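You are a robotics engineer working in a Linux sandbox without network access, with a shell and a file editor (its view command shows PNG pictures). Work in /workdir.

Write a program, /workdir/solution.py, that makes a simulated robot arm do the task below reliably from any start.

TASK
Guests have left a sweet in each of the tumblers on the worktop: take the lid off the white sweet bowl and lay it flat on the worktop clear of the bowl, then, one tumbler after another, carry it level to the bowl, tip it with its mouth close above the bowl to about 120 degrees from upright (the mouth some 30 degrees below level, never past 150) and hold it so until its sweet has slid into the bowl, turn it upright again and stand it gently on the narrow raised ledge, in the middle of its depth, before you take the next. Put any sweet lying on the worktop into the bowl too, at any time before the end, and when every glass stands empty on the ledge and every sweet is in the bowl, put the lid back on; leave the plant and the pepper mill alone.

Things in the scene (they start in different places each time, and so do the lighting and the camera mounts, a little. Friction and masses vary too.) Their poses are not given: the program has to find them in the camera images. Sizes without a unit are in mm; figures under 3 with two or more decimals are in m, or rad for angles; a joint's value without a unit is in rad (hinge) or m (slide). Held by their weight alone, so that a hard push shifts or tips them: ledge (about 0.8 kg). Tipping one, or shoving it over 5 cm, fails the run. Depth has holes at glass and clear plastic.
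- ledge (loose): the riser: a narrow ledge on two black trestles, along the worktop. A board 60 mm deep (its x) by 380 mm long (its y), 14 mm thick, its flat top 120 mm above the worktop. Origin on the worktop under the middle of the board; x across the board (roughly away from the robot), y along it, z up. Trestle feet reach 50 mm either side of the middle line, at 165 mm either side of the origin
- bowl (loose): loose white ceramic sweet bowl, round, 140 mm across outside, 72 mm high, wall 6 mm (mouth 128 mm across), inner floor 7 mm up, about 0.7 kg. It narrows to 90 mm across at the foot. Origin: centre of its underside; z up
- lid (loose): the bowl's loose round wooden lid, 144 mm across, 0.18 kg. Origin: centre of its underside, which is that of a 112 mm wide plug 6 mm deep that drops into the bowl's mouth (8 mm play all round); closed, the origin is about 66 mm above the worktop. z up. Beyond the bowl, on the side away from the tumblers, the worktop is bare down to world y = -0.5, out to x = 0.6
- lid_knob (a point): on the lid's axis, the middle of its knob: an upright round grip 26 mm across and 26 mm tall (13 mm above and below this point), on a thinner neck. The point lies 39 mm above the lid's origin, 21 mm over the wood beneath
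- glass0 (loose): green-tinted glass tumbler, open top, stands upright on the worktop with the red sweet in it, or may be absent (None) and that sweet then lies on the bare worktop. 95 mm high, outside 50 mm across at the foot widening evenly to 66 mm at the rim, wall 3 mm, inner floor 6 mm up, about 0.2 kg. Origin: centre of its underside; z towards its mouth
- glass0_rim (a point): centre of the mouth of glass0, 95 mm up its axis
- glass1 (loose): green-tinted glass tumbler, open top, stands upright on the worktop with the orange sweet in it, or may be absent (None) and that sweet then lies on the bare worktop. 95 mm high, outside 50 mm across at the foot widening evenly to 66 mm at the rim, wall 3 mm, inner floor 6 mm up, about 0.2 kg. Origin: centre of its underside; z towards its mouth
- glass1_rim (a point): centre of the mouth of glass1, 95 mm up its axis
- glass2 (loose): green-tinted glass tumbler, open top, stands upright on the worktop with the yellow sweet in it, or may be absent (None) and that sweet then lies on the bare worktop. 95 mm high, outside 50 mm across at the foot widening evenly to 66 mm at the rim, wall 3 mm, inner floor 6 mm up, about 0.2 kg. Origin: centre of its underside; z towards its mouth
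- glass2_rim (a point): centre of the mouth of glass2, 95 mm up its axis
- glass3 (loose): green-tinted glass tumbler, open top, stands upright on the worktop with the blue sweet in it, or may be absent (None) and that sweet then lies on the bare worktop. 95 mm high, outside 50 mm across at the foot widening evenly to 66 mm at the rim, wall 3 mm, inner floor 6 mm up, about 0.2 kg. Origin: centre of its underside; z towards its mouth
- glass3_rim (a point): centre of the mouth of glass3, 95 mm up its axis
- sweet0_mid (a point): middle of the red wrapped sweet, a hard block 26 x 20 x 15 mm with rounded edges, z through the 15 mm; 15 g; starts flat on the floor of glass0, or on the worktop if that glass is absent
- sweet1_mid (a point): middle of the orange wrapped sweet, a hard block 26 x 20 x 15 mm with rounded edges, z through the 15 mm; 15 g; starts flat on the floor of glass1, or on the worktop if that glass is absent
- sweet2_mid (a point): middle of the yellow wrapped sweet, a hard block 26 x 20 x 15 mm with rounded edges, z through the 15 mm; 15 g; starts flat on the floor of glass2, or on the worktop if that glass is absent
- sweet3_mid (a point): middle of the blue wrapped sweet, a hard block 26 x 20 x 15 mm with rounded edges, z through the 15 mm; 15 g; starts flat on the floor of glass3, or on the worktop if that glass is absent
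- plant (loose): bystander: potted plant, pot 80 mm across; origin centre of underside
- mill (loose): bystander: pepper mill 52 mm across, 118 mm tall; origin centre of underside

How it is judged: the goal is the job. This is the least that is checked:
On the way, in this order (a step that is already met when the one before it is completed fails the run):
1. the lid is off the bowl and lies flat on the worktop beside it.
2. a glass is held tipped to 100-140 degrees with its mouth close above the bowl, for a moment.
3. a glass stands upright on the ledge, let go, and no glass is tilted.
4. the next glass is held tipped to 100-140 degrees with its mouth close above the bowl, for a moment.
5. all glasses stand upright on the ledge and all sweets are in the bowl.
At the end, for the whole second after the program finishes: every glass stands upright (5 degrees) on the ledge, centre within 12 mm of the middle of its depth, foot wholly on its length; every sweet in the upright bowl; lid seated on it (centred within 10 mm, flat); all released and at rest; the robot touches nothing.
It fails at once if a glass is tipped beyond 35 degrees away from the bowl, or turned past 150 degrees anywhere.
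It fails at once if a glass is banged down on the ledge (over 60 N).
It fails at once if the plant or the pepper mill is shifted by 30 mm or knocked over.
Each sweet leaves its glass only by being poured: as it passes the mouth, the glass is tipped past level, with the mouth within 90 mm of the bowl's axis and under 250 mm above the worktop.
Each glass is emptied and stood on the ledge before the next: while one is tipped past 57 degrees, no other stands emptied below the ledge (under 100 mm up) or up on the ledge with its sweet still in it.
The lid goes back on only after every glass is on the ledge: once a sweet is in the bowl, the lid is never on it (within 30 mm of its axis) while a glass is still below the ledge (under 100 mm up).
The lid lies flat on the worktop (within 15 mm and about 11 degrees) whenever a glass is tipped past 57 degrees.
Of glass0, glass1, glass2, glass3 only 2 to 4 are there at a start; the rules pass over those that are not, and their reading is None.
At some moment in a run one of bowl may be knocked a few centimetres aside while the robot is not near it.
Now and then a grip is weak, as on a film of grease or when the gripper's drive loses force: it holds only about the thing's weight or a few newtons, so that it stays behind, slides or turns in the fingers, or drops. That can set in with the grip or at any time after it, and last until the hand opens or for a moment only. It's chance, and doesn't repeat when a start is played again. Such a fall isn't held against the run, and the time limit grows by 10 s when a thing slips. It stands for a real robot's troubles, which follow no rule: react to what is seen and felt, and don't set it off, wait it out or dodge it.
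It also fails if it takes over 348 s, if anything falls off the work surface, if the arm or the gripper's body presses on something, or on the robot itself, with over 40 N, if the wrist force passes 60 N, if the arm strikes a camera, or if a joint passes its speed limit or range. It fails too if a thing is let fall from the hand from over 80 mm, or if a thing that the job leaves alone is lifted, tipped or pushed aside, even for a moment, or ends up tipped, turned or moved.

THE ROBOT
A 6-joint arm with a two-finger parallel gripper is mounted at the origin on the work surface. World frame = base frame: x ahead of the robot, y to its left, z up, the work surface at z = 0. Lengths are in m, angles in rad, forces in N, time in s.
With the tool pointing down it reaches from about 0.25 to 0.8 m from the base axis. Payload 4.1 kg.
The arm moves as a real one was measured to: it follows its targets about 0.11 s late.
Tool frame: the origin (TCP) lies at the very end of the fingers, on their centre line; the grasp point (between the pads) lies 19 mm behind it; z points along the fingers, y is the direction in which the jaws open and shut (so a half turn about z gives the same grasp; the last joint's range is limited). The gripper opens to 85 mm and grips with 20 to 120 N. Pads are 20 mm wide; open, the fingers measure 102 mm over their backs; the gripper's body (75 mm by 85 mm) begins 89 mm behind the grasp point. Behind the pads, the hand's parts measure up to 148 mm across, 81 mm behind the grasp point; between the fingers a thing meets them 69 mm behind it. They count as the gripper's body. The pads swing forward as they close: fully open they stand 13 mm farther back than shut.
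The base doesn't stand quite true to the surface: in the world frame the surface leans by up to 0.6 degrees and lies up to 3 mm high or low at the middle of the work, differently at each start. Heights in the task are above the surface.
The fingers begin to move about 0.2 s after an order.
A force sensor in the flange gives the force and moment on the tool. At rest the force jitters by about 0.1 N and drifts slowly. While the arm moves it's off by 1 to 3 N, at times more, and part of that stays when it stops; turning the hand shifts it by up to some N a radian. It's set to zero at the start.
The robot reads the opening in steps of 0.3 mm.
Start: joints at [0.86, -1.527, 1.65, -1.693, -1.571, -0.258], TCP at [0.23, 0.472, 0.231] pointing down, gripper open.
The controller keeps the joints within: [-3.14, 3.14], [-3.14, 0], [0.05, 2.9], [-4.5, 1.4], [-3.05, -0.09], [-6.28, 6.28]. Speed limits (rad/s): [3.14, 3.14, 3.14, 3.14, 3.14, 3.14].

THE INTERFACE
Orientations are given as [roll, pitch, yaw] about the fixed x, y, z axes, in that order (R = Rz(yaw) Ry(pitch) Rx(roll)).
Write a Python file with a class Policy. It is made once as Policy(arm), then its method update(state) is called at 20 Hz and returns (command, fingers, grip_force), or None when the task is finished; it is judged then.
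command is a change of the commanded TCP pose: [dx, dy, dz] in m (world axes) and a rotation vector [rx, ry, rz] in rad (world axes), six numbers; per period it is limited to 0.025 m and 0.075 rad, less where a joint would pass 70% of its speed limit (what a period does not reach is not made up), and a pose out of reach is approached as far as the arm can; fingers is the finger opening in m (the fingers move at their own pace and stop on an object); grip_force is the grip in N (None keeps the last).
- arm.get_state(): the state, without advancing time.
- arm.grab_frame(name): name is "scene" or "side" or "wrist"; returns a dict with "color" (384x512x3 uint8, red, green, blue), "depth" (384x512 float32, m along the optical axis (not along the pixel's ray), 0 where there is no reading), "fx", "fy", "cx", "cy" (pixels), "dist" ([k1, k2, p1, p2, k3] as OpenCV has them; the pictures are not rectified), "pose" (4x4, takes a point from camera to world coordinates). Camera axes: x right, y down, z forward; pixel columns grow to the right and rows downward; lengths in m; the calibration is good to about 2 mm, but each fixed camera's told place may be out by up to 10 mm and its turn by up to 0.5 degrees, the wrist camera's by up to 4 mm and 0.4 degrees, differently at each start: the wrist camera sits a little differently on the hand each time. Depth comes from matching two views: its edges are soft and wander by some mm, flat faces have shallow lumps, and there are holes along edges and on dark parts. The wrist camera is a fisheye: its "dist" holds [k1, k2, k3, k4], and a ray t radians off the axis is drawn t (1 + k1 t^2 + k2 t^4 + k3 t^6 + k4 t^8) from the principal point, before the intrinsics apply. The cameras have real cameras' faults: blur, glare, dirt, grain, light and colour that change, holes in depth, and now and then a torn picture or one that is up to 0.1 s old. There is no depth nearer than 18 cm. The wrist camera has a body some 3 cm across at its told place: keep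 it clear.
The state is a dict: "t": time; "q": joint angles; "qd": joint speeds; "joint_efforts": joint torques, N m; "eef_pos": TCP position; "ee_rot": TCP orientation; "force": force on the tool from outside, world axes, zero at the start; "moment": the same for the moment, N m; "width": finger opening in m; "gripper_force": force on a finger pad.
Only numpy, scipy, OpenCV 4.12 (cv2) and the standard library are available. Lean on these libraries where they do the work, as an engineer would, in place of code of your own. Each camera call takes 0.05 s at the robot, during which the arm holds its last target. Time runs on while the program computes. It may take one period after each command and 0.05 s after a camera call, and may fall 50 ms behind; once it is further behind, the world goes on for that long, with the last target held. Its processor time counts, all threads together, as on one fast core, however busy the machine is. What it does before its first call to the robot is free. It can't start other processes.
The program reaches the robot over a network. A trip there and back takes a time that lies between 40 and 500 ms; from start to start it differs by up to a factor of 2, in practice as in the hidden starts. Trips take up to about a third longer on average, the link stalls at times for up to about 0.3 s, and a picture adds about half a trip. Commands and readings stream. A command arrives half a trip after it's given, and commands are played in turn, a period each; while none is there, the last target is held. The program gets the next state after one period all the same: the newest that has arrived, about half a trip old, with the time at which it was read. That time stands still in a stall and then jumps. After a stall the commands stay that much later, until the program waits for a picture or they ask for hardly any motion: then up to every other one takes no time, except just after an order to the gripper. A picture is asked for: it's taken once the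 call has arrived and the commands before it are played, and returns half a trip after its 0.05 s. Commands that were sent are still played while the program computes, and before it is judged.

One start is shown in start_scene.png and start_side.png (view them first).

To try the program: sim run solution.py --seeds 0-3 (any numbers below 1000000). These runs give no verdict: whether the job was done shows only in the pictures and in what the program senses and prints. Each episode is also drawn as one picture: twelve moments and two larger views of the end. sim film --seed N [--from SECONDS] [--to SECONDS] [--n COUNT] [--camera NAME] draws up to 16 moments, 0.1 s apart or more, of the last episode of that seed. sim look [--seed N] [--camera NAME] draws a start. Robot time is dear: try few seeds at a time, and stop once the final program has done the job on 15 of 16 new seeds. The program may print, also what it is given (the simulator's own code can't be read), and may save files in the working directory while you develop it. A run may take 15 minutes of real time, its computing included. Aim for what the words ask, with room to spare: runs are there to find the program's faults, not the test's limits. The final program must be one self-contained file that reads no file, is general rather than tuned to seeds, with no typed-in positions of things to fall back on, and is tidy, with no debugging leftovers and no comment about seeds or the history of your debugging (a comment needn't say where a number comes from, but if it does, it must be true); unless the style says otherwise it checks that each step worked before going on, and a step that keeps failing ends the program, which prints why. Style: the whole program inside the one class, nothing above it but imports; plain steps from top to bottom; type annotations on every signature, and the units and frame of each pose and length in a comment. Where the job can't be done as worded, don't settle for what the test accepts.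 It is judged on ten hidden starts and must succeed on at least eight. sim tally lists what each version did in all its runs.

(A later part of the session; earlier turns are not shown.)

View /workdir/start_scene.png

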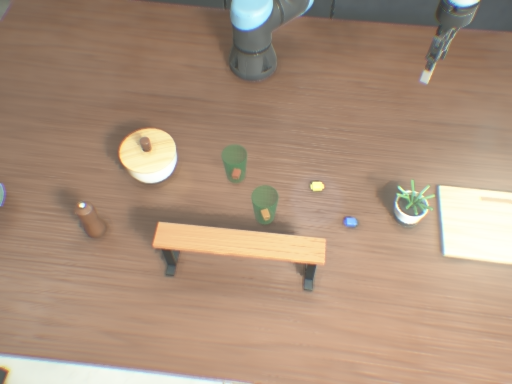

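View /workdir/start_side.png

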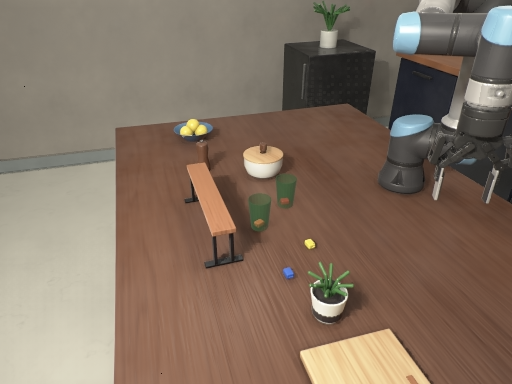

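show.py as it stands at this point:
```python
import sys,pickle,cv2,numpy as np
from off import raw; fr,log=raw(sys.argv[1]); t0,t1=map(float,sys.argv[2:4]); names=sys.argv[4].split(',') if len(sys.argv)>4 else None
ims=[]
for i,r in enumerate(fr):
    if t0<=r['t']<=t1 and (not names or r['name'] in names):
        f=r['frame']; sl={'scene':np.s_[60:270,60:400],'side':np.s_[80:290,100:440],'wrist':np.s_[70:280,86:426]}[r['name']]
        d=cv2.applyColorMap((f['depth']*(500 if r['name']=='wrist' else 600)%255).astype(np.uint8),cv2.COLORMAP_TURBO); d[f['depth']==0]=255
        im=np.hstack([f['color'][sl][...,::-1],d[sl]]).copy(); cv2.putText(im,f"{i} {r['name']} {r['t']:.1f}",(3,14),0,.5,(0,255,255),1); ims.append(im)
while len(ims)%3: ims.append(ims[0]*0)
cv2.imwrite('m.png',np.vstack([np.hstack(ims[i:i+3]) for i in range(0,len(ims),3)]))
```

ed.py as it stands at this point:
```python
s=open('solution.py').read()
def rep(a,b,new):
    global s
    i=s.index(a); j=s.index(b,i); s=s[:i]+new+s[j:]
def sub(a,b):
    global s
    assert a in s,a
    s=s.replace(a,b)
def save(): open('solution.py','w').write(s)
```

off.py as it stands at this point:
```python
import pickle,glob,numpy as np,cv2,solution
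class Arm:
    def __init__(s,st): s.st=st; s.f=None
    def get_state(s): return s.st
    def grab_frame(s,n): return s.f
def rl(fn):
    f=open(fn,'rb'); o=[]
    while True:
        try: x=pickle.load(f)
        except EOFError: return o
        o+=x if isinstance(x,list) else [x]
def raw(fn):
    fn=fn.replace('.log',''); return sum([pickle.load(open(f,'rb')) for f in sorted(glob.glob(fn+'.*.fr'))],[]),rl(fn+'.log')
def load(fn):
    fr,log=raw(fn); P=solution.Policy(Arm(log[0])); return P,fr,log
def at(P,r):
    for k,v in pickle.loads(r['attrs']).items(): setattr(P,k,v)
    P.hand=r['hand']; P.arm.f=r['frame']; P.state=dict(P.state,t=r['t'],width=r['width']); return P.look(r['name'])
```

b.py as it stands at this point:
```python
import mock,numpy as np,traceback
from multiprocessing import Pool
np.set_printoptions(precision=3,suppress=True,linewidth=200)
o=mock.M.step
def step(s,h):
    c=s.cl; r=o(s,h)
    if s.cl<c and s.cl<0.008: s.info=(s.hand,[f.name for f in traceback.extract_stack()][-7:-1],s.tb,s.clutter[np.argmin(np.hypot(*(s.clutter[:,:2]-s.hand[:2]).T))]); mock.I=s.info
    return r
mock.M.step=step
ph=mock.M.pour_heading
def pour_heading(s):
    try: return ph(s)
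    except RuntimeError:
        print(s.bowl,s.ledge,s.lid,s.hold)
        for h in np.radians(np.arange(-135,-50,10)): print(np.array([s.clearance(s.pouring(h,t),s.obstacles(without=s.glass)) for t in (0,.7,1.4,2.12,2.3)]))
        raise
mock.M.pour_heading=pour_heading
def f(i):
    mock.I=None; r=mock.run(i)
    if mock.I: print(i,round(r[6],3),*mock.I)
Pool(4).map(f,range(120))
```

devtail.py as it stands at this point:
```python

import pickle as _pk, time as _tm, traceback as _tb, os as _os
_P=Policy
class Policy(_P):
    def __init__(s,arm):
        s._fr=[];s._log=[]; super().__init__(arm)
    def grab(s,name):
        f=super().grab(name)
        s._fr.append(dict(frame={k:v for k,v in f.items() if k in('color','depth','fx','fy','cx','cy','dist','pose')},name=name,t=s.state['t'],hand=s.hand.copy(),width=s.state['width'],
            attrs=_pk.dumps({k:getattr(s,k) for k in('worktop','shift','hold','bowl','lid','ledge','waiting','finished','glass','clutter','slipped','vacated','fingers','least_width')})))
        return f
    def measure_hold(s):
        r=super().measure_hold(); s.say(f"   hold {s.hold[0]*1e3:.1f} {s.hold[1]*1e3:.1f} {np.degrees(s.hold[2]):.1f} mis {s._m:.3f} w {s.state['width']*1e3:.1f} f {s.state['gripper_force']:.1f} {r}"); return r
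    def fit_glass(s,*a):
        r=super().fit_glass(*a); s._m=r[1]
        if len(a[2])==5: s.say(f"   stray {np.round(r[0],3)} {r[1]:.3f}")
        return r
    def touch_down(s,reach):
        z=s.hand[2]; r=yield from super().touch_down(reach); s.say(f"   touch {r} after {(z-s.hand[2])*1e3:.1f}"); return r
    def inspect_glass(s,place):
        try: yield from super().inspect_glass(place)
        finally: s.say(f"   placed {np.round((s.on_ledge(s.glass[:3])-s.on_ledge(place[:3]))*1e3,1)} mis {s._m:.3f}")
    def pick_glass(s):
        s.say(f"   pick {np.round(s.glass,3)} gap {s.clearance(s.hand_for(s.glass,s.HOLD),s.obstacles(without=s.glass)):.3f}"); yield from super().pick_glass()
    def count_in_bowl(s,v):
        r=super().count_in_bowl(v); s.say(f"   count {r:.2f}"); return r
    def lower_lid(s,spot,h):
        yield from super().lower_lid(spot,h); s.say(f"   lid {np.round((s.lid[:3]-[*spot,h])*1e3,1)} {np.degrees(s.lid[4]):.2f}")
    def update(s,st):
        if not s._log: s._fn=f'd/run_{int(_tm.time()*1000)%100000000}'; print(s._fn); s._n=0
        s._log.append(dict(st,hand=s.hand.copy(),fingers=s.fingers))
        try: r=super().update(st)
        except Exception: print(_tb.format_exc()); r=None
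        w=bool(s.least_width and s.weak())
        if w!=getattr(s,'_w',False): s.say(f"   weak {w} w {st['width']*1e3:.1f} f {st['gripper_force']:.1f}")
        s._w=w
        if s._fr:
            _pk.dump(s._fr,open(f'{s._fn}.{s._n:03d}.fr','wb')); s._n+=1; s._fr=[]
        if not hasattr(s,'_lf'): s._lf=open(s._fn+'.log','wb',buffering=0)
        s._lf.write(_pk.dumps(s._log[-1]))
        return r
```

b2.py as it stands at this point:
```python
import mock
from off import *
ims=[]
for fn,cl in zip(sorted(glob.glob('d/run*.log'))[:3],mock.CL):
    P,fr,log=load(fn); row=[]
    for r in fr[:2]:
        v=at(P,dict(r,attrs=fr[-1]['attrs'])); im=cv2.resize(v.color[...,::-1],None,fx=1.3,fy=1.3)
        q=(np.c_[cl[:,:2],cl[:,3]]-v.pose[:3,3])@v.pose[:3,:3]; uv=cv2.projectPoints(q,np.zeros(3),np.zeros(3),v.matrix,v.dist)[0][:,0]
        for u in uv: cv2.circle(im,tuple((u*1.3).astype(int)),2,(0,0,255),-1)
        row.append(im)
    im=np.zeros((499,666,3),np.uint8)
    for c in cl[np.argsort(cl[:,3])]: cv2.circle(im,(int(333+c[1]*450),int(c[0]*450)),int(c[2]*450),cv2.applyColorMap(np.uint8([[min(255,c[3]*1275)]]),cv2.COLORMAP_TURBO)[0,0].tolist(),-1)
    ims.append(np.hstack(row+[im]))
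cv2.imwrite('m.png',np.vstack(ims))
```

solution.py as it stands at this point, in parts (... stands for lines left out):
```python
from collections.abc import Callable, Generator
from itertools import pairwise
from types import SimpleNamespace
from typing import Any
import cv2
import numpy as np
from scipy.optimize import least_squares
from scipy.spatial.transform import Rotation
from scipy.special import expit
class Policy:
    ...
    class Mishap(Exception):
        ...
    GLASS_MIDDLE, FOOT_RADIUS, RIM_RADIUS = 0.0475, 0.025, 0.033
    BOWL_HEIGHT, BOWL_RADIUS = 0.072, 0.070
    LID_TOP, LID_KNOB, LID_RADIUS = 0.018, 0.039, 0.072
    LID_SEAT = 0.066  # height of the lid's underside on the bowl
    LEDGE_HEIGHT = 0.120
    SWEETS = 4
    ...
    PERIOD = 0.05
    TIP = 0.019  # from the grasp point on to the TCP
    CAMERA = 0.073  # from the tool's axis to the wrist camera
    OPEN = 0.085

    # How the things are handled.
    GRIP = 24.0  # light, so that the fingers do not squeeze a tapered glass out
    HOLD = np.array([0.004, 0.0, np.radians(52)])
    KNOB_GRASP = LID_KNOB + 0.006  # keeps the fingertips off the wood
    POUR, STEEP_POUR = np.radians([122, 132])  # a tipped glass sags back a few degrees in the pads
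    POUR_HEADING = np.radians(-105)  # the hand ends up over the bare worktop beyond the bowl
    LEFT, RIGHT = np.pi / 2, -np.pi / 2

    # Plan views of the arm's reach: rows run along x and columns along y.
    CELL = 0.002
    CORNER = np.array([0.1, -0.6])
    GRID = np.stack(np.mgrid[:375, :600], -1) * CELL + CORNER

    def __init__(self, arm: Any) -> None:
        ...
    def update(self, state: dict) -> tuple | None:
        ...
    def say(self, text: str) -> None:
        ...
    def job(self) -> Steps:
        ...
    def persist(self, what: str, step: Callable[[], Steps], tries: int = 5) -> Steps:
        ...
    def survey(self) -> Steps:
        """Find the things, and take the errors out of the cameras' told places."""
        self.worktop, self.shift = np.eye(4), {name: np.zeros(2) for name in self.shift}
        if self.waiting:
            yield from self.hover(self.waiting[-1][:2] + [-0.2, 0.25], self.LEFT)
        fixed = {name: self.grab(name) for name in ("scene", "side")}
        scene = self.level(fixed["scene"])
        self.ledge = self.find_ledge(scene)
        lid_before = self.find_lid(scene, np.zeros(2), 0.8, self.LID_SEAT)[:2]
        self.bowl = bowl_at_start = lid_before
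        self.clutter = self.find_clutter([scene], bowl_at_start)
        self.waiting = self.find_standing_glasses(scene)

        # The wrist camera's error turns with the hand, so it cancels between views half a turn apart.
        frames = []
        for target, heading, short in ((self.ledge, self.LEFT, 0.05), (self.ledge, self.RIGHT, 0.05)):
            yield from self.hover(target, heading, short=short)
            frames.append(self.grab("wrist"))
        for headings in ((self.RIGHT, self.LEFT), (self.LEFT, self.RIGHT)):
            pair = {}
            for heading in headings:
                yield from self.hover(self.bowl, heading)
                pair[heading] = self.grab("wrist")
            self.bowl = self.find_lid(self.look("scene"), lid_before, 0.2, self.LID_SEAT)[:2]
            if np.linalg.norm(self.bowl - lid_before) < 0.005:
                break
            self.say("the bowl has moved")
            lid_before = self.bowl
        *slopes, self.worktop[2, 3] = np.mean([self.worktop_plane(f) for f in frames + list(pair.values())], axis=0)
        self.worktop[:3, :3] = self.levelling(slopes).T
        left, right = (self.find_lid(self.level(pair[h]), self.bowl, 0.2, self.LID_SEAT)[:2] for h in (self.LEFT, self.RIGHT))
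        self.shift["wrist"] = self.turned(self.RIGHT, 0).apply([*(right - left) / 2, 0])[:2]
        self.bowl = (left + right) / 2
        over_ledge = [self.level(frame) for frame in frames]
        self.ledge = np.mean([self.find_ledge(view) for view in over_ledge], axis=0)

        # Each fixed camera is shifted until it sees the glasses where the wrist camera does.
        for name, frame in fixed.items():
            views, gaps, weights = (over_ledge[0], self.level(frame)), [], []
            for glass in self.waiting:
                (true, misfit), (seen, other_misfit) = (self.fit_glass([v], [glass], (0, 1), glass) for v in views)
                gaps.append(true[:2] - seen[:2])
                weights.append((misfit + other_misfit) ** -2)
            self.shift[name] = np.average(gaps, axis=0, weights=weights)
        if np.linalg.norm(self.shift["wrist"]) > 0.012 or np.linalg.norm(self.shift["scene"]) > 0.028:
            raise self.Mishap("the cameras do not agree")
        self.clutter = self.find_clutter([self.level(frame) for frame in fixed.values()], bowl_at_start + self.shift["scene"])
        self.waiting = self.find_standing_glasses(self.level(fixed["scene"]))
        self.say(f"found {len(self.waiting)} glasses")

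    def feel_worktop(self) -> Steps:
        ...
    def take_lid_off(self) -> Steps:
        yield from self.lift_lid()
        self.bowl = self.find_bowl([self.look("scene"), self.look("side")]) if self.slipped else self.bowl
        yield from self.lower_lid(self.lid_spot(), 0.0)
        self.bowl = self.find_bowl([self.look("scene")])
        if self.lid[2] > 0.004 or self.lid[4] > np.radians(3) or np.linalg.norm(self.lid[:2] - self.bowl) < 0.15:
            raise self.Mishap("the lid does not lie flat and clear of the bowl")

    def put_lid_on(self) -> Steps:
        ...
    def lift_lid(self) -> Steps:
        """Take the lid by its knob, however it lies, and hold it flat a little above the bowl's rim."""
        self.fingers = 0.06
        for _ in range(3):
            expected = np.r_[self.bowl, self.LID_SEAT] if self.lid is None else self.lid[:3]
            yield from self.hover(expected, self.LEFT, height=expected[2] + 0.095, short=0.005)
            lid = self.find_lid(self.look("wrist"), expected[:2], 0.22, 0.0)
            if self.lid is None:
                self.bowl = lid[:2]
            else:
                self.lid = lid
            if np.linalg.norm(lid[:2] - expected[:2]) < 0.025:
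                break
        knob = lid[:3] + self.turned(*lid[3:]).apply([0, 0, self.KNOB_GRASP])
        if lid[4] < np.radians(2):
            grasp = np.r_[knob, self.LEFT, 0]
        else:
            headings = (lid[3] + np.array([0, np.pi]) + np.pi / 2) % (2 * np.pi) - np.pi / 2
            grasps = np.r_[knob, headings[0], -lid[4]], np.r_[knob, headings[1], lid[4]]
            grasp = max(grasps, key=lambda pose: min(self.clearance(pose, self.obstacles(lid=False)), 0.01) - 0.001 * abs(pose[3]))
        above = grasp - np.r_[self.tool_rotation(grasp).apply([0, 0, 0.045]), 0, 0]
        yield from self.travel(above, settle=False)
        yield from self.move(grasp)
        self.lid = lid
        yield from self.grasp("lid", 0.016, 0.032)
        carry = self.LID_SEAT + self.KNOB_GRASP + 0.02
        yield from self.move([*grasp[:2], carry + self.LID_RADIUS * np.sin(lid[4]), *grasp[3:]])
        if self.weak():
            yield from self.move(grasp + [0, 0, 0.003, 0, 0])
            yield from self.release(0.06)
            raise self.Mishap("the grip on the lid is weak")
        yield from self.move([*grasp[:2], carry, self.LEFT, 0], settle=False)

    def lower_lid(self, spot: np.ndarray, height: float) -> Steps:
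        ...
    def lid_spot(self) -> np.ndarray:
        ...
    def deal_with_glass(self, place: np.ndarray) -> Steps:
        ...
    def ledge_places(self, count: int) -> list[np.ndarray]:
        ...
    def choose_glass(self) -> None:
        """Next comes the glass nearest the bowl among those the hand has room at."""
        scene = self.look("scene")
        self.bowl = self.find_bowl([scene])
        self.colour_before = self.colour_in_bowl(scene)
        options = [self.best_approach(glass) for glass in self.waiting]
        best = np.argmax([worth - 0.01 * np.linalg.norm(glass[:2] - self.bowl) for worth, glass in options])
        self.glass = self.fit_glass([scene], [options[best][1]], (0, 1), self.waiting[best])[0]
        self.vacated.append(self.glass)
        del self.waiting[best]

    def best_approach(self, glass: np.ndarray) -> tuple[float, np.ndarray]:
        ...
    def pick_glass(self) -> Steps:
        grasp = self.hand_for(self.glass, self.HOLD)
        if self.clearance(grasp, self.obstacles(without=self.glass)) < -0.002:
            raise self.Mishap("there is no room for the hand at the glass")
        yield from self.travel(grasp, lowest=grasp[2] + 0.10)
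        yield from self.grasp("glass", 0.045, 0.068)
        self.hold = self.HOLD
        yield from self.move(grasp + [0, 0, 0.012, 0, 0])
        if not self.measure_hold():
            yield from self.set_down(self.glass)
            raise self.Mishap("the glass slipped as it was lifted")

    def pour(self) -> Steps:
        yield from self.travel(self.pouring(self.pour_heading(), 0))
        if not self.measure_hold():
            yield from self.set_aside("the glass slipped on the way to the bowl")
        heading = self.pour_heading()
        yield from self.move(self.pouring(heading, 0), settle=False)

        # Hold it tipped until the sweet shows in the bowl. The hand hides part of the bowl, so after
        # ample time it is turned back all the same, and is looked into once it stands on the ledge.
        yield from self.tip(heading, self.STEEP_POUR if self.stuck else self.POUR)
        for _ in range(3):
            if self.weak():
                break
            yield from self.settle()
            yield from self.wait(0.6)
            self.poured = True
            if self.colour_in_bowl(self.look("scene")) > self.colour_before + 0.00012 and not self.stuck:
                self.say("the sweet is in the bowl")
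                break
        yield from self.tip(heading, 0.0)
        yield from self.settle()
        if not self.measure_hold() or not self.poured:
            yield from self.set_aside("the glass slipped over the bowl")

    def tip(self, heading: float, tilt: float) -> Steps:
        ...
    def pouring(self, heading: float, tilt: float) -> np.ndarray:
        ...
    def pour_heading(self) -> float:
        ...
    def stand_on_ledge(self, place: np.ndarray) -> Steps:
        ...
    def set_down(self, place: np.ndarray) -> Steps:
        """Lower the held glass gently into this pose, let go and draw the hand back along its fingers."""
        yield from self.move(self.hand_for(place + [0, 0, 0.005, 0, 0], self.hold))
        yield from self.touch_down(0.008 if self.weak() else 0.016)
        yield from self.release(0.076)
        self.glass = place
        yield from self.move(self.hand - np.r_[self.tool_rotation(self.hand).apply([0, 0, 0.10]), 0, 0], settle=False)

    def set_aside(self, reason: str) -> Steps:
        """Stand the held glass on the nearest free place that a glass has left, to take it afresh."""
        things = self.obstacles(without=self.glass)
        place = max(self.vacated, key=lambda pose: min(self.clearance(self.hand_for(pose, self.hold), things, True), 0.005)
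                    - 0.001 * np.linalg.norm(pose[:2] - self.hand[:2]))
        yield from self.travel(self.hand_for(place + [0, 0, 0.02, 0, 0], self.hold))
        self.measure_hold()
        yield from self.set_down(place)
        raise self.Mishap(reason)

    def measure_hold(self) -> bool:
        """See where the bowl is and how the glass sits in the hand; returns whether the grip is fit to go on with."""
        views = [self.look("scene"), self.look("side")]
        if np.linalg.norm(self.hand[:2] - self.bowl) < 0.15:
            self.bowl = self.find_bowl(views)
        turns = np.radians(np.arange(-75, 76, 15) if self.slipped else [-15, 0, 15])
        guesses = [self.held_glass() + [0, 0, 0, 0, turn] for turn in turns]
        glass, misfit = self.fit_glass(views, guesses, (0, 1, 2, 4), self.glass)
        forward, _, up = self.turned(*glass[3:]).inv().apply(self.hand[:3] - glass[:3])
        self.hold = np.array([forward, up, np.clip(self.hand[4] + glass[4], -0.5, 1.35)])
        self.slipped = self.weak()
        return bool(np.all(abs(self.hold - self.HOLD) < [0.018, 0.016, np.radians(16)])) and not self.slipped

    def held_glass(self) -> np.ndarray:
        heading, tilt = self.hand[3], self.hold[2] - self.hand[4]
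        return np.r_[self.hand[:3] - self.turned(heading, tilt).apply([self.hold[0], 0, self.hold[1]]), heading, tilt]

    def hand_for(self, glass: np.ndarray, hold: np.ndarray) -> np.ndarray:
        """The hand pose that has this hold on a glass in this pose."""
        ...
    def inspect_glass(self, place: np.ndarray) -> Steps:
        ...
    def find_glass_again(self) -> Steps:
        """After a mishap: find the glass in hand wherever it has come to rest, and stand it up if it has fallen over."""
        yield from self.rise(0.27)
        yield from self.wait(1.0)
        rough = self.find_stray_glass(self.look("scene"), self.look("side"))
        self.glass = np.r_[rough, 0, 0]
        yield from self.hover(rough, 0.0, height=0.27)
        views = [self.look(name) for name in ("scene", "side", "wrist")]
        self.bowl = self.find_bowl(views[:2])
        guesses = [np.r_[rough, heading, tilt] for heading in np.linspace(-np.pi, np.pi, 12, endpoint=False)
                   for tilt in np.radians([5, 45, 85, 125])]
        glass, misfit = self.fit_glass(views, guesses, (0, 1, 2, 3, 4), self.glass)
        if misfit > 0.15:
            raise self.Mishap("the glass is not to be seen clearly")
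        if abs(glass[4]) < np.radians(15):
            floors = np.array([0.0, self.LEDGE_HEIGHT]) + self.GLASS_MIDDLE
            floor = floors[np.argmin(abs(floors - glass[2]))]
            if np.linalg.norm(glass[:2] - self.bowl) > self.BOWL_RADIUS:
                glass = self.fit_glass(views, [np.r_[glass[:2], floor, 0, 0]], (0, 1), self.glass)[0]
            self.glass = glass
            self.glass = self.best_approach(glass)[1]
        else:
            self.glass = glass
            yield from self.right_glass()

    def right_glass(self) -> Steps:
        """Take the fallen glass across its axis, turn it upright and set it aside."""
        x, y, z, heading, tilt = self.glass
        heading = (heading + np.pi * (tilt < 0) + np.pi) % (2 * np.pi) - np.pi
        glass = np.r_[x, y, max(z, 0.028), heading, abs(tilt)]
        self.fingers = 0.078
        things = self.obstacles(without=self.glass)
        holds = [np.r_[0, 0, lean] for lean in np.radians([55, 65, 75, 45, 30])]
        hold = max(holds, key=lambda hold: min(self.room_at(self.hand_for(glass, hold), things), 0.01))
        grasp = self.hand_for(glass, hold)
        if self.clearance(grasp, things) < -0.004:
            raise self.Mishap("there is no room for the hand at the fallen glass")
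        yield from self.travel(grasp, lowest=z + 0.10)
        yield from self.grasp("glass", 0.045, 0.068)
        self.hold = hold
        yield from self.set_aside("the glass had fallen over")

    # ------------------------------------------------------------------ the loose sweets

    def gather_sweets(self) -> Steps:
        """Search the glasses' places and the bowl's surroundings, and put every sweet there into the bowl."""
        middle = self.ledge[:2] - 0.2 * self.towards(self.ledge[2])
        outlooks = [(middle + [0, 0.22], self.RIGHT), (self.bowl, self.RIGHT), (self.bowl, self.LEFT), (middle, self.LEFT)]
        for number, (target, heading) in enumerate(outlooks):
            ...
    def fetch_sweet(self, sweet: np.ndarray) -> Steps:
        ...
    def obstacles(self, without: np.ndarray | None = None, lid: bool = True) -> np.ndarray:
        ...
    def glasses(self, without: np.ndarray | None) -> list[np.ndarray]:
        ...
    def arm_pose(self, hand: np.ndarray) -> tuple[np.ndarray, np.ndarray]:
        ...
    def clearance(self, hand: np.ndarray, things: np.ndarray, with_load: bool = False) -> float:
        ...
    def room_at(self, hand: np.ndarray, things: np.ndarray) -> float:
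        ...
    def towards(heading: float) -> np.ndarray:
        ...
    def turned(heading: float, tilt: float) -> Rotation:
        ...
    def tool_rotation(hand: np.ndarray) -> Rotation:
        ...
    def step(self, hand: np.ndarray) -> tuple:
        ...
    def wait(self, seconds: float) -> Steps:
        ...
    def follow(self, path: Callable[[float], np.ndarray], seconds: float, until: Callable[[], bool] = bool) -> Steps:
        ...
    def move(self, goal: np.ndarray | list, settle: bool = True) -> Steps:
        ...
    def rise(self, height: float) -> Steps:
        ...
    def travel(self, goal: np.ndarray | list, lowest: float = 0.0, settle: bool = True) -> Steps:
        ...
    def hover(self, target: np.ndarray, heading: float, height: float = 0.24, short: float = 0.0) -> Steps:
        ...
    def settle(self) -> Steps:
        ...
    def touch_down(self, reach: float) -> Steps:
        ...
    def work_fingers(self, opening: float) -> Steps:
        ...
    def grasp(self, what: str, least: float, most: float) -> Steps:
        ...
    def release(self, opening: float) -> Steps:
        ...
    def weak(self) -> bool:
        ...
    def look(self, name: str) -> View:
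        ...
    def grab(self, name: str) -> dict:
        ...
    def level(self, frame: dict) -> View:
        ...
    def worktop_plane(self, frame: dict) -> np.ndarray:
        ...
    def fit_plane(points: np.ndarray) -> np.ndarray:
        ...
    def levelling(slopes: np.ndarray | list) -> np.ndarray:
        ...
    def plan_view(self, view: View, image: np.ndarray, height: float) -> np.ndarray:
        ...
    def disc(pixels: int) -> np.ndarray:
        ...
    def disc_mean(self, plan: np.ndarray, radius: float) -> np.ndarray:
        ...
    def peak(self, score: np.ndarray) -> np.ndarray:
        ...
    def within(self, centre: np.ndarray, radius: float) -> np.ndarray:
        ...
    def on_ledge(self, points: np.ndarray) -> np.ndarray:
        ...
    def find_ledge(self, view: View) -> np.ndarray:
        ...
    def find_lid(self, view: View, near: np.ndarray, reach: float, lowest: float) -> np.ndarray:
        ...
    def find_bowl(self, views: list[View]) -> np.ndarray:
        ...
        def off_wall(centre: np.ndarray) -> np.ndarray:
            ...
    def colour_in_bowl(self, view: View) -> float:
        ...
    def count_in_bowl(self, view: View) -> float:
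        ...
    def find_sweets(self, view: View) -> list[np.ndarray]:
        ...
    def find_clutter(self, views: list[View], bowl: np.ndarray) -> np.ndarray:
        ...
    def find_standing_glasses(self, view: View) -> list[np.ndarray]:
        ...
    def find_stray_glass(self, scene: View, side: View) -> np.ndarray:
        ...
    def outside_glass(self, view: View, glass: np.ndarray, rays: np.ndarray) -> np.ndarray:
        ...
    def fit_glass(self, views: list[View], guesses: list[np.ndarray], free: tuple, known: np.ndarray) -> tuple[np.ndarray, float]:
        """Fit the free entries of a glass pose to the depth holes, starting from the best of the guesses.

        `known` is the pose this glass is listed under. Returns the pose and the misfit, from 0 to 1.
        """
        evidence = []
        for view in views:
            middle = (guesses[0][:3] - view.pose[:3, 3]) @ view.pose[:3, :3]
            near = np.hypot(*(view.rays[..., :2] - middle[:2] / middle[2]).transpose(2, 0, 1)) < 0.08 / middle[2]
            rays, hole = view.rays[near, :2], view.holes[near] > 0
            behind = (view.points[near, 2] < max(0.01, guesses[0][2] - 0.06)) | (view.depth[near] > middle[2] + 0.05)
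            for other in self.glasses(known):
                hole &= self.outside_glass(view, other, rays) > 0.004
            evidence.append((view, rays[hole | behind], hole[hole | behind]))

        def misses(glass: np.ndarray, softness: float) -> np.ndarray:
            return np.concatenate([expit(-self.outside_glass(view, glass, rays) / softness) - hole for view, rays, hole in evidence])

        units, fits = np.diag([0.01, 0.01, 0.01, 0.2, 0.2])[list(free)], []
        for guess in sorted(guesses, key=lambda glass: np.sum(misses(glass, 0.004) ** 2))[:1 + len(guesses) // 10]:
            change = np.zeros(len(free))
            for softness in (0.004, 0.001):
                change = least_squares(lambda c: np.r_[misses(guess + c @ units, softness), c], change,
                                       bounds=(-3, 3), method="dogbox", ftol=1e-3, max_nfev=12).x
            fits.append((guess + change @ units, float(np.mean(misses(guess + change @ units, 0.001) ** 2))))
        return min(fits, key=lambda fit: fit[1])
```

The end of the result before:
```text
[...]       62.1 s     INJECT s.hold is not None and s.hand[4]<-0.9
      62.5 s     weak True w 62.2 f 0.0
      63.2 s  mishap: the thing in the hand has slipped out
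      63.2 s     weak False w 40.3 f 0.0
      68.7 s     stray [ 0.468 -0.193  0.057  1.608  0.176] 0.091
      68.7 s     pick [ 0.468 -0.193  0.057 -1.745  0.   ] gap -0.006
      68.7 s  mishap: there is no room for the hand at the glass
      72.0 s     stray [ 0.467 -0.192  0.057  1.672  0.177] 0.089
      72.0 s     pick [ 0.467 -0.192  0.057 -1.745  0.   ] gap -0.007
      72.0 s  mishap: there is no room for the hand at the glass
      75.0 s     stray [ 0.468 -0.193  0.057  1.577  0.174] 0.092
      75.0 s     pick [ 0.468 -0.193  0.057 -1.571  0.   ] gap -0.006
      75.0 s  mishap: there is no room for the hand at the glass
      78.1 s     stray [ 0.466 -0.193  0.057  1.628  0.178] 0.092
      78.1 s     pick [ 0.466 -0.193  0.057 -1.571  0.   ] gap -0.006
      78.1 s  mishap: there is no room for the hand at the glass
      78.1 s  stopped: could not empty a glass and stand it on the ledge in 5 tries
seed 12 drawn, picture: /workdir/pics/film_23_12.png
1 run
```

```bash
cd /workdir; python3 show.py d/run_27116548 24 29.3; cp m.png a.png; python3 show.py d/run_27142625 58 69; python3 -c "
import cv2,numpy as np; cv2.imwrite('m.png',np.vstack([cv2.imread('a.png'),cv2.imread('m.png')]))"; sim film --seed 12 --from 62 --to 63.5 --n 8 --camera side; sim tally | tail -3
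```

View /workdir/m.png

View /workdir/pics/film_22_11.png

```text
picture: /workdir/pics/part_3_12.png
version 8, f1.py: 1 runs, on seeds 11; peak wrist force 12 N, highest fall 12 mm, largest shift of a thing to be left alone 0 mm
version 9, f2.py: 1 runs, on seeds 12; peak wrist force 13 N, highest fall 41 mm, largest shift of a thing to be left alone 0 mm
The program as it stands hasn't run.
```

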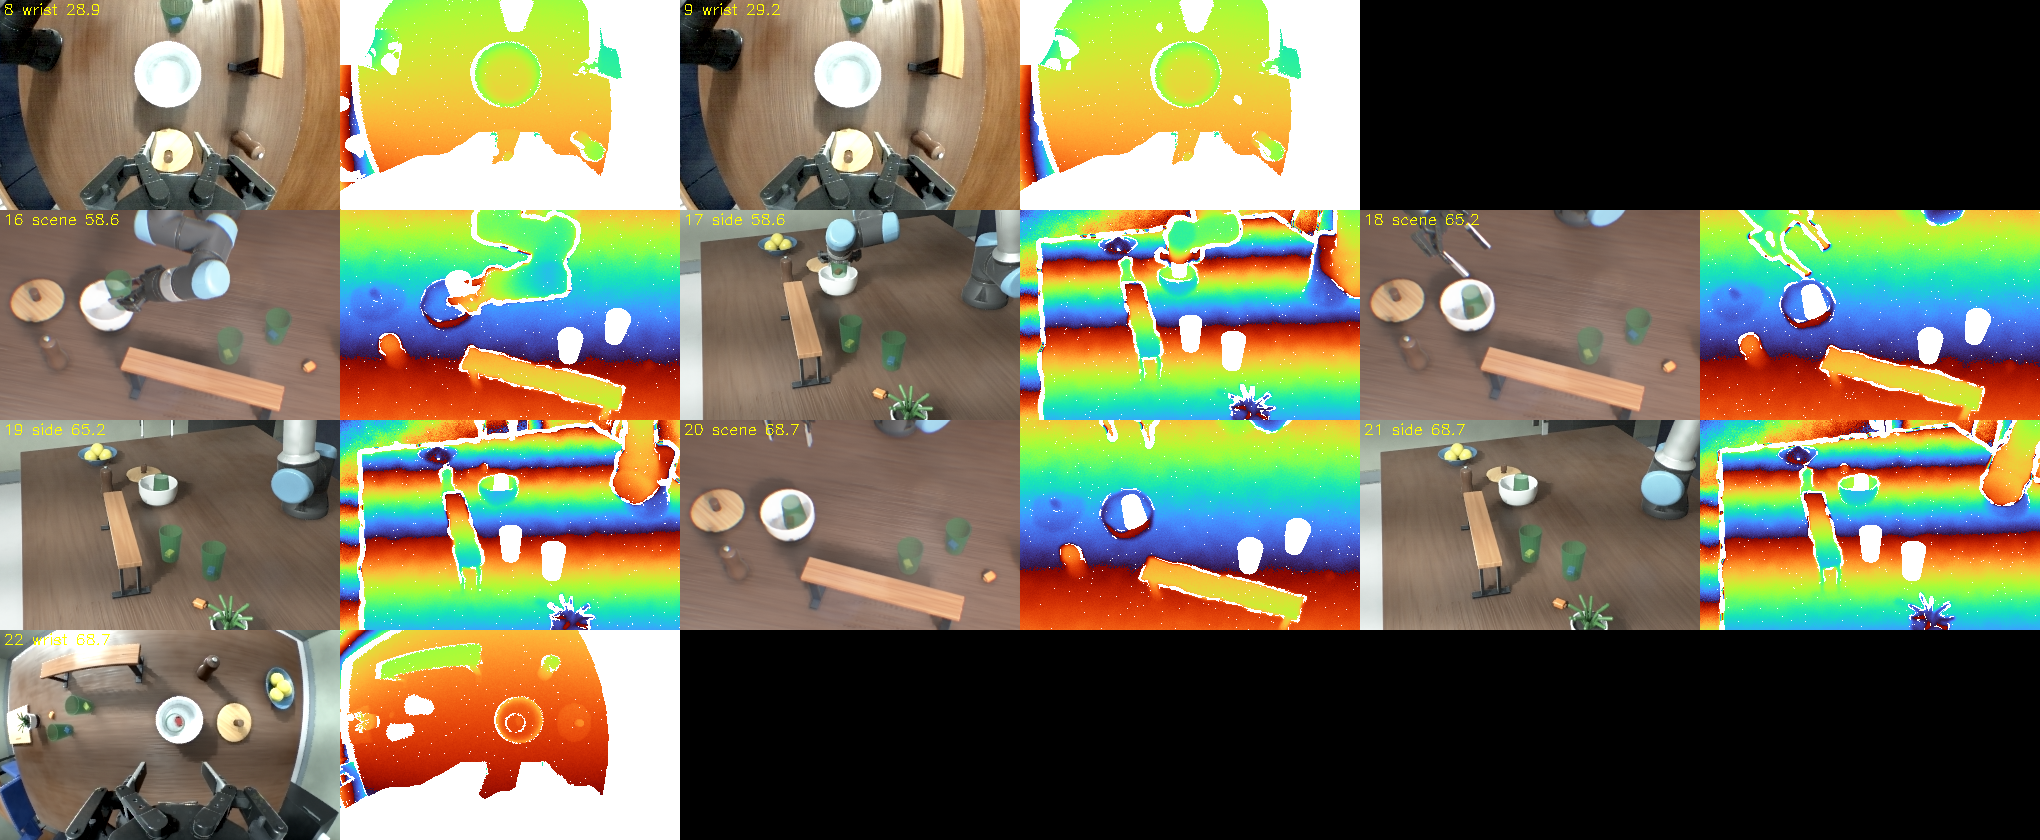

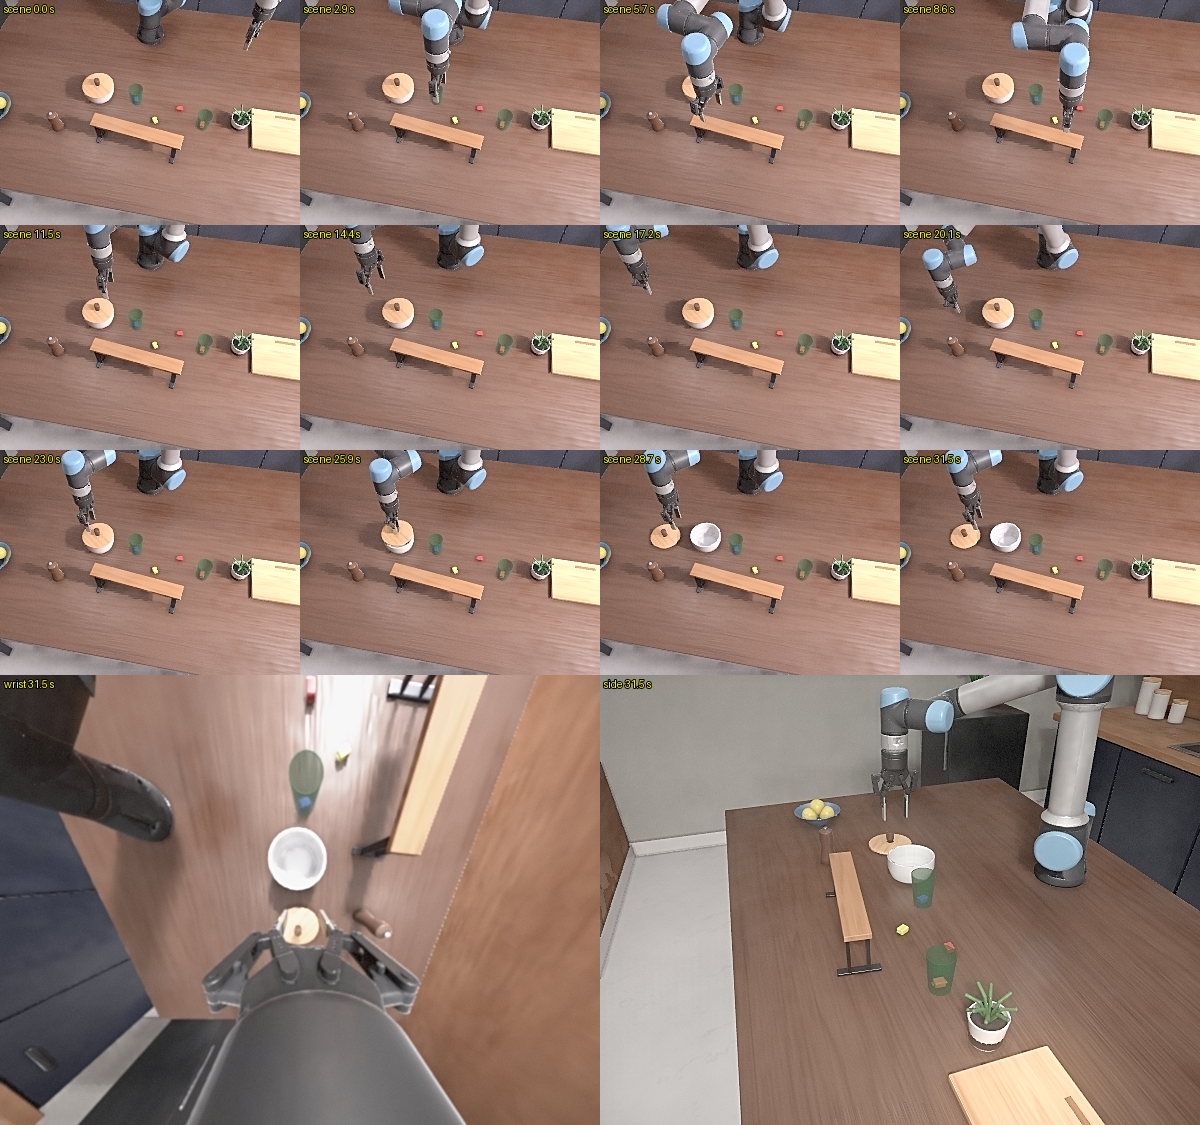

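```bash
cd /workdir; python3 - <<'E'
from ed import *
rep("        self.fingers = 0.06\n        for _ in range(3):","        knob = lid[:3]",'''        self.fingers = 0.06
        lid = yield from self.locate_lid()
''')
sub('''    def lower_lid(''','''    def locate_lid(self) -> Steps:
        """Bring the wrist camera close over the lid, which may have been knocked or dropped; returns its pose."""
        expected = np.r_[self.bowl, self.LID_SEAT] if self.lid is None else self.lid[:3]
        outlooks = [np.r_[self.bowl + [0, aside], 0.15] for aside in (0.05, -0.2)]
        for _ in range(5):
            yield from self.hover(expected, self.LEFT, height=expected[2] + 0.095, short=0.005)
            try:
                lid = self.find_lid(self.look("wrist"), expected[:2], 0.25, 0.0)
            except self.Mishap:
                if not outlooks:
                    raise
                expected = outlooks.pop()
                continue
            if self.lid is None:
                self.bowl = lid[:2]
            else:
                self.lid = lid
            if np.linalg.norm(lid[:2] - expected[:2]) < 0.025 and expected[2] < 0.15:
                return lid
            expected = lid[:3]
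        raise self.Mishap("the lid keeps moving")

    def lower_lid(''')
sub('''        self.bowl = self.find_bowl([self.look("scene"), self.look("side")]) if self.slipped else self.bowl
''','')
sub('''        self.lid = lid
        yield from self.grasp("lid", 0.016, 0.032)
''','''        yield from self.grasp("lid", 0.016, 0.032)
        self.lid = lid
''')
# glass fit with explicit freedoms
rep("    def fit_glass(","        evidence = []",'''    def fit_glass(self, views: list[View], guesses: list[np.ndarray], freedom: np.ndarray, known: np.ndarray) -> tuple[np.ndarray, float]:
        """Fit a glass pose to the depth holes, starting from the best of the guesses.

        Each row of `freedom` is a way in which the pose may differ from the guess, by about that much.
        `known` is the pose this glass is listed under. Returns the pose and the misfit, from 0 to 1.
        """
''')
i=s.index("        units, fits = ")
import ed
ed.s=ed.s[:ed.s.index("        units, fits = ")]+'''        fits = []
        for guess in sorted(guesses, key=lambda glass: np.sum(misses(glass, 0.004) ** 2))[:1 + len(guesses) // 10]:
            change = np.zeros(len(freedom))
            for softness in (0.004, 0.001):
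                change = least_squares(lambda c: np.r_[misses(guess + c @ freedom, softness), 2.5 * c], change,
                                       bounds=(-4, 4), method="dogbox", ftol=1e-3, max_nfev=12).x
            fits.append((guess + change @ freedom, float(np.mean(misses(guess + change @ freedom, 0.001) ** 2))))
        return min(fits, key=lambda fit: fit[1])
'''
ed.s=ed.s.replace("], (0, 1), ","], self.SLIDE, ")
sub("    LEFT, RIGHT =","    LYING = np.radians(85)  # tilt of a glass lying on its side\n    SLIDE = np.diag([0.02, 0.02, 0, 0, 0])[:2]  # how a standing glass's pose may differ from a guess\n    LEFT, RIGHT =")
sub("(0, 1, 2, 3, 4), self.glass)","np.diag([0.02, 0.02, 0.02, 0.3, 0.3]), self.glass)")
rep("        turns = np.radians(np.arange(-75","    def held_glass(",'''        held, give = self.held_glass(), 3 if self.slipped else 1
        guesses = [held + [0, 0, 0, 0, turn] for turn in np.radians(np.arange(-90, 91, 15) if self.slipped else [-30, 0, 30])]
        freedom = np.array([[*0.004 * give * self.towards(held[3]), 0, 0, 0], [0, 0, 0.004 * give, 0, 0],
                            [*0.002 * self.towards(held[3] + self.LEFT), 0, 0, 0], [0, 0, 0, 0, 0.12]])
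        glass, _ = self.fit_glass(views, guesses, freedom, self.glass)
        forward, _, up = self.turned(*glass[3:]).inv().apply(self.hand[:3] - glass[:3])
        self.hold = np.array([forward, up, self.hand[4] + glass[4]])
        self.slipped = self.weak()
        return bool(np.all(abs(self.hold - self.HOLD) < [0.014, 0.014, np.radians(16)])) and not self.slipped

''')
sub('''            yield from self.set_down(self.glass)
            raise self.Mishap("the glass slipped as it was lifted")''','''            yield from self.set_aside("the glass slipped as it was lifted")''')
sub('''        self.measure_hold()
        yield from self.set_down(place)

    def set_down''','''        self.measure_hold()
        if abs(self.hold[2] - self.HOLD[2]) > np.radians(25):
            yield from self.set_aside("the glass turned in the fingers")
        yield from self.set_down(place)

    def set_down''')
rep("    def set_aside(","    def measure_hold(",'''    def set_aside(self, reason: str) -> Steps:
        """Put the held glass on the nearest free place that a glass has left, to take it afresh.

        It is stood up, unless it is held so that the hand could only lay it down.
        """
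        things = self.obstacles(without=self.glass)
        height, tilt = (self.GLASS_MIDDLE, 0.0) if self.hold[2] < np.radians(80) else (0.029, self.LYING)
        places = [np.r_[spot[:2], height, heading, tilt] for spot in self.vacated for heading in spot[3] + np.array([0, -0.6, 0.6])]
        place = max(places, key=lambda pose: min(self.clearance(self.hand_for(pose, self.hold), things, True), 0.008)
                    - 0.002 * np.linalg.norm(pose[:2] - self.hand[:2]) - 0.0001 * abs(pose[3] - self.hand[3]))
        above = self.hand_for(place + [0, 0, 0.014, 0, 0], self.hold)
        if np.linalg.norm(above - self.hand) > 0.1:
            yield from self.travel(above, lowest=above[2] + 0.02)
            if not tilt:
                self.measure_hold()
        yield from self.set_down(place)
        raise self.Mishap(reason)

''')
rep("        guesses = [np.r_[rough, heading, tilt]","    # ------------------------------------------------------------------ the loose sweets",'''        guesses = [np.r_[rough, heading, tilt] for heading in np.linspace(-np.pi, np.pi, 12, endpoint=False)
                   for tilt in np.radians([20, 55, 85, 125, 160])]
        glass, misfit = self.fit_glass(views, guesses, np.diag([0.02, 0.02, 0.02, 0.3, 0.3]), self.glass)
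        if misfit > 0.12:
            raise self.Mishap("the glass is not to be seen clearly")
        if abs(glass[4]) < np.radians(15) and np.linalg.norm(glass[:2] - self.bowl) > self.BOWL_RADIUS:
            floor = self.LEDGE_HEIGHT if glass[2] > self.LEDGE_HEIGHT else 0.0
            self.glass = self.fit_glass(views, [np.r_[glass[:2], floor + self.GLASS_MIDDLE, 0, 0]], self.SLIDE, self.glass)[0]
            self.glass = self.best_approach(self.glass)[1]
        else:
            self.glass = glass
            yield from self.rescue_glass()

    def rescue_glass(self) -> Steps:
        """Take a glass that has fallen over or into the bowl, turn it up where it is, and set it aside."""
        axis = self.turned(*self.glass[3:]).apply([0, 0, 1])
        middle, tilt = np.r_[self.glass[:2], max(self.glass[2], 0.028)], np.arccos(axis[2])
        if abs(axis[2]) > 0.97:
            poses = [np.r_[middle, heading, np.pi * (axis[2] < 0)] for heading in np.linspace(-np.pi, np.pi, 12, endpoint=False)]
        else:
            poses = [np.r_[middle, np.arctan2(axis[1], axis[0]), tilt]]
        holds = [np.r_[0, up * np.sign(90 - lean), np.radians(lean)] for lean in (30, 42, 55, 67, 78, 102, 115, 130, 142) for up in (0, 0.014)]
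        grasps = [(self.hand_for(pose, hold), hold) for pose in poses for hold in holds if abs(hold[2] - pose[4]) < 1.0]
        self.fingers = 0.08
        things = self.obstacles(without=self.glass)
        grasp, hold = max(grasps, key=lambda option: min(self.room_at(option[0], things), 0.006)
                          - 0.002 * abs(option[1][2] - self.HOLD[2]) - 0.05 * abs(option[1][1]))
        if self.clearance(grasp, things) < -0.005:
            raise self.Mishap("there is no room for the hand at the fallen glass")
        yield from self.travel(grasp, lowest=grasp[2] + 0.10)
        yield from self.grasp("glass", 0.042, 0.07)
        self.hold = hold
        yield from self.set_aside("the glass had fallen")

''')
sub("turn it up where it is, and set it aside","and set it aside")
save()
E
sed -i 's/if len(a\[2\])==5/if len(a[2])==5/' devtail.py
cat > b.py <<'E'
from off import *
import time
np.set_printoptions(precision=1,suppress=True,linewidth=220)
for fn in sorted(glob.glob('d/run*.log')):
    P,fr,log=load(fn); out=[]; hold=None
    for i,r in enumerate(fr[:-1]):
        a=pickle.loads(r['attrs'])
        if a['hold'] is not None and r['name']=='scene' and fr[i+1]['name']=='side' and r['hand'][4]>0:
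            V={'scene':at(P,r),'side':at(P,fr[i+1])}
            if r['hand'][2]>0.08: P.hold=hold
            P.look=lambda n:V[n]; P.state['gripper_force']=25; P.say=lambda t:0; P.measure_hold(); del P.look; hold=P.hold
            if r['hand'][2]<0.08: out.append('\n')
            out.append(str(np.r_[hold[:2]*1e3,np.degrees(hold[2])]))
    print(fn,*out)
P,fr,log=load('d/run_27142625'); V=[at(P,r) for r in fr[20:23]]; t=time.time()
g=[np.r_[P.glass[:3], heading, tilt] for heading in np.linspace(-np.pi, np.pi, 12, endpoint=False) for tilt in np.radians([20, 55, 85, 125, 160])]
print(P.fit_glass(V,g,np.diag([0.02, 0.02, 0.02, 0.3, 0.3]),P.glass)[0]*[1e3,1e3,1e3,57.3,57.3],time.time()-t)
E
python3 b.py
```

```text
d/run_22647236.log 
 [ 2.4  0.3 52.5] [ 4.7 -2.4 50.6] [ 4.4 -4.6 47.8] [ 2.2 -1.1 47.1] 
 [ 3.9  0.5 53.1] [ 5.5 -2.2 52.8] [ 5.2 -4.5 49.3] [ 2.4 -3.1 47.8]
d/run_22655876.log 
 [-1.2 -0.2 54.4] [-1.   0.6 53.6] [-1.2  0.3 52.9] [-1.1 -1.3 53.3] 
 [ 4.5  0.3 52.5] [ 5.1  0.6 50.9] [ 4.3  1.  50.9] [ 4.4 -2.1 50.8] 
 [ 4.1  2.1 50.3] [ 4.4  2.9 48.8] [ 4.   2.3 46.6] [ 4.3 -0.9 46.8] 
 [ 3.3  1.6 52.1] [ 2.2  1.8 52.3] [ 2.1  1.9 49.8] [ 0.9 -0.6 47.1]
d/run_26623318.log 
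 [ 3.7 -0.2 51.2] [ 4.   0.  50.4] [ 3.7 -0.5 46.1] [ 2.4 -0.3 47. ]
d/run_26623450.log 
 [ 0.9 -1.7 56.8] [ 0.4 -1.4 57.7] [ 1.2 -2.  55.8] [-2.2 -0.8 53.6] 
 [ 3.8  0.6 51.1] [ 3.8  0.2 52.8] [ 3.4  1.  50.9] [ 2.   0.1 48.8]
d/run_26623453.log 
 [ 2.9  1.3 51.5] [ 4.3  0.2 50.2] [ 3.9 -0.3 48.8] [ 1.3 -0.1 51.9] 
 [ 3.9  0.5 52.4] [ 6.9 -0.3 49.2] [ 8.  -2.5 48.7] [ 3.2 -2.3 49.4] 
 [ 3.6  1.2 52.4] [ 5.8 -0.4 50.6] [ 5.6 -0.7 49.5] [ 1.9 -0.9 50.4]
d/run_26623463.log 
 [ 4.1  0.5 52. ] [ 5.2 -1.1 51.7] [ 5.4 -2.  51.3] [ 5.4 -0.2 49.7] 
 [ 4.2 -0.4 52.3] [ 4.8 -1.3 51.8] [ 4.3 -3.5 45.9] [ 1.7 -1.6 41.9] 
 [ 3.5  1.3 52.6] [ 2.4  0.7 53.3] [ 2.8 -1.  52.5] [ 2.7 -1.4 49.1]
d/run_27116548.log
d/run_27142625.log 
 [ 1.5  0.4 52.2] [ 4.7 -0.7 51.4]
[ 459.7 -198.    56.9   60.2  181.3] 0.44759106636047363
```

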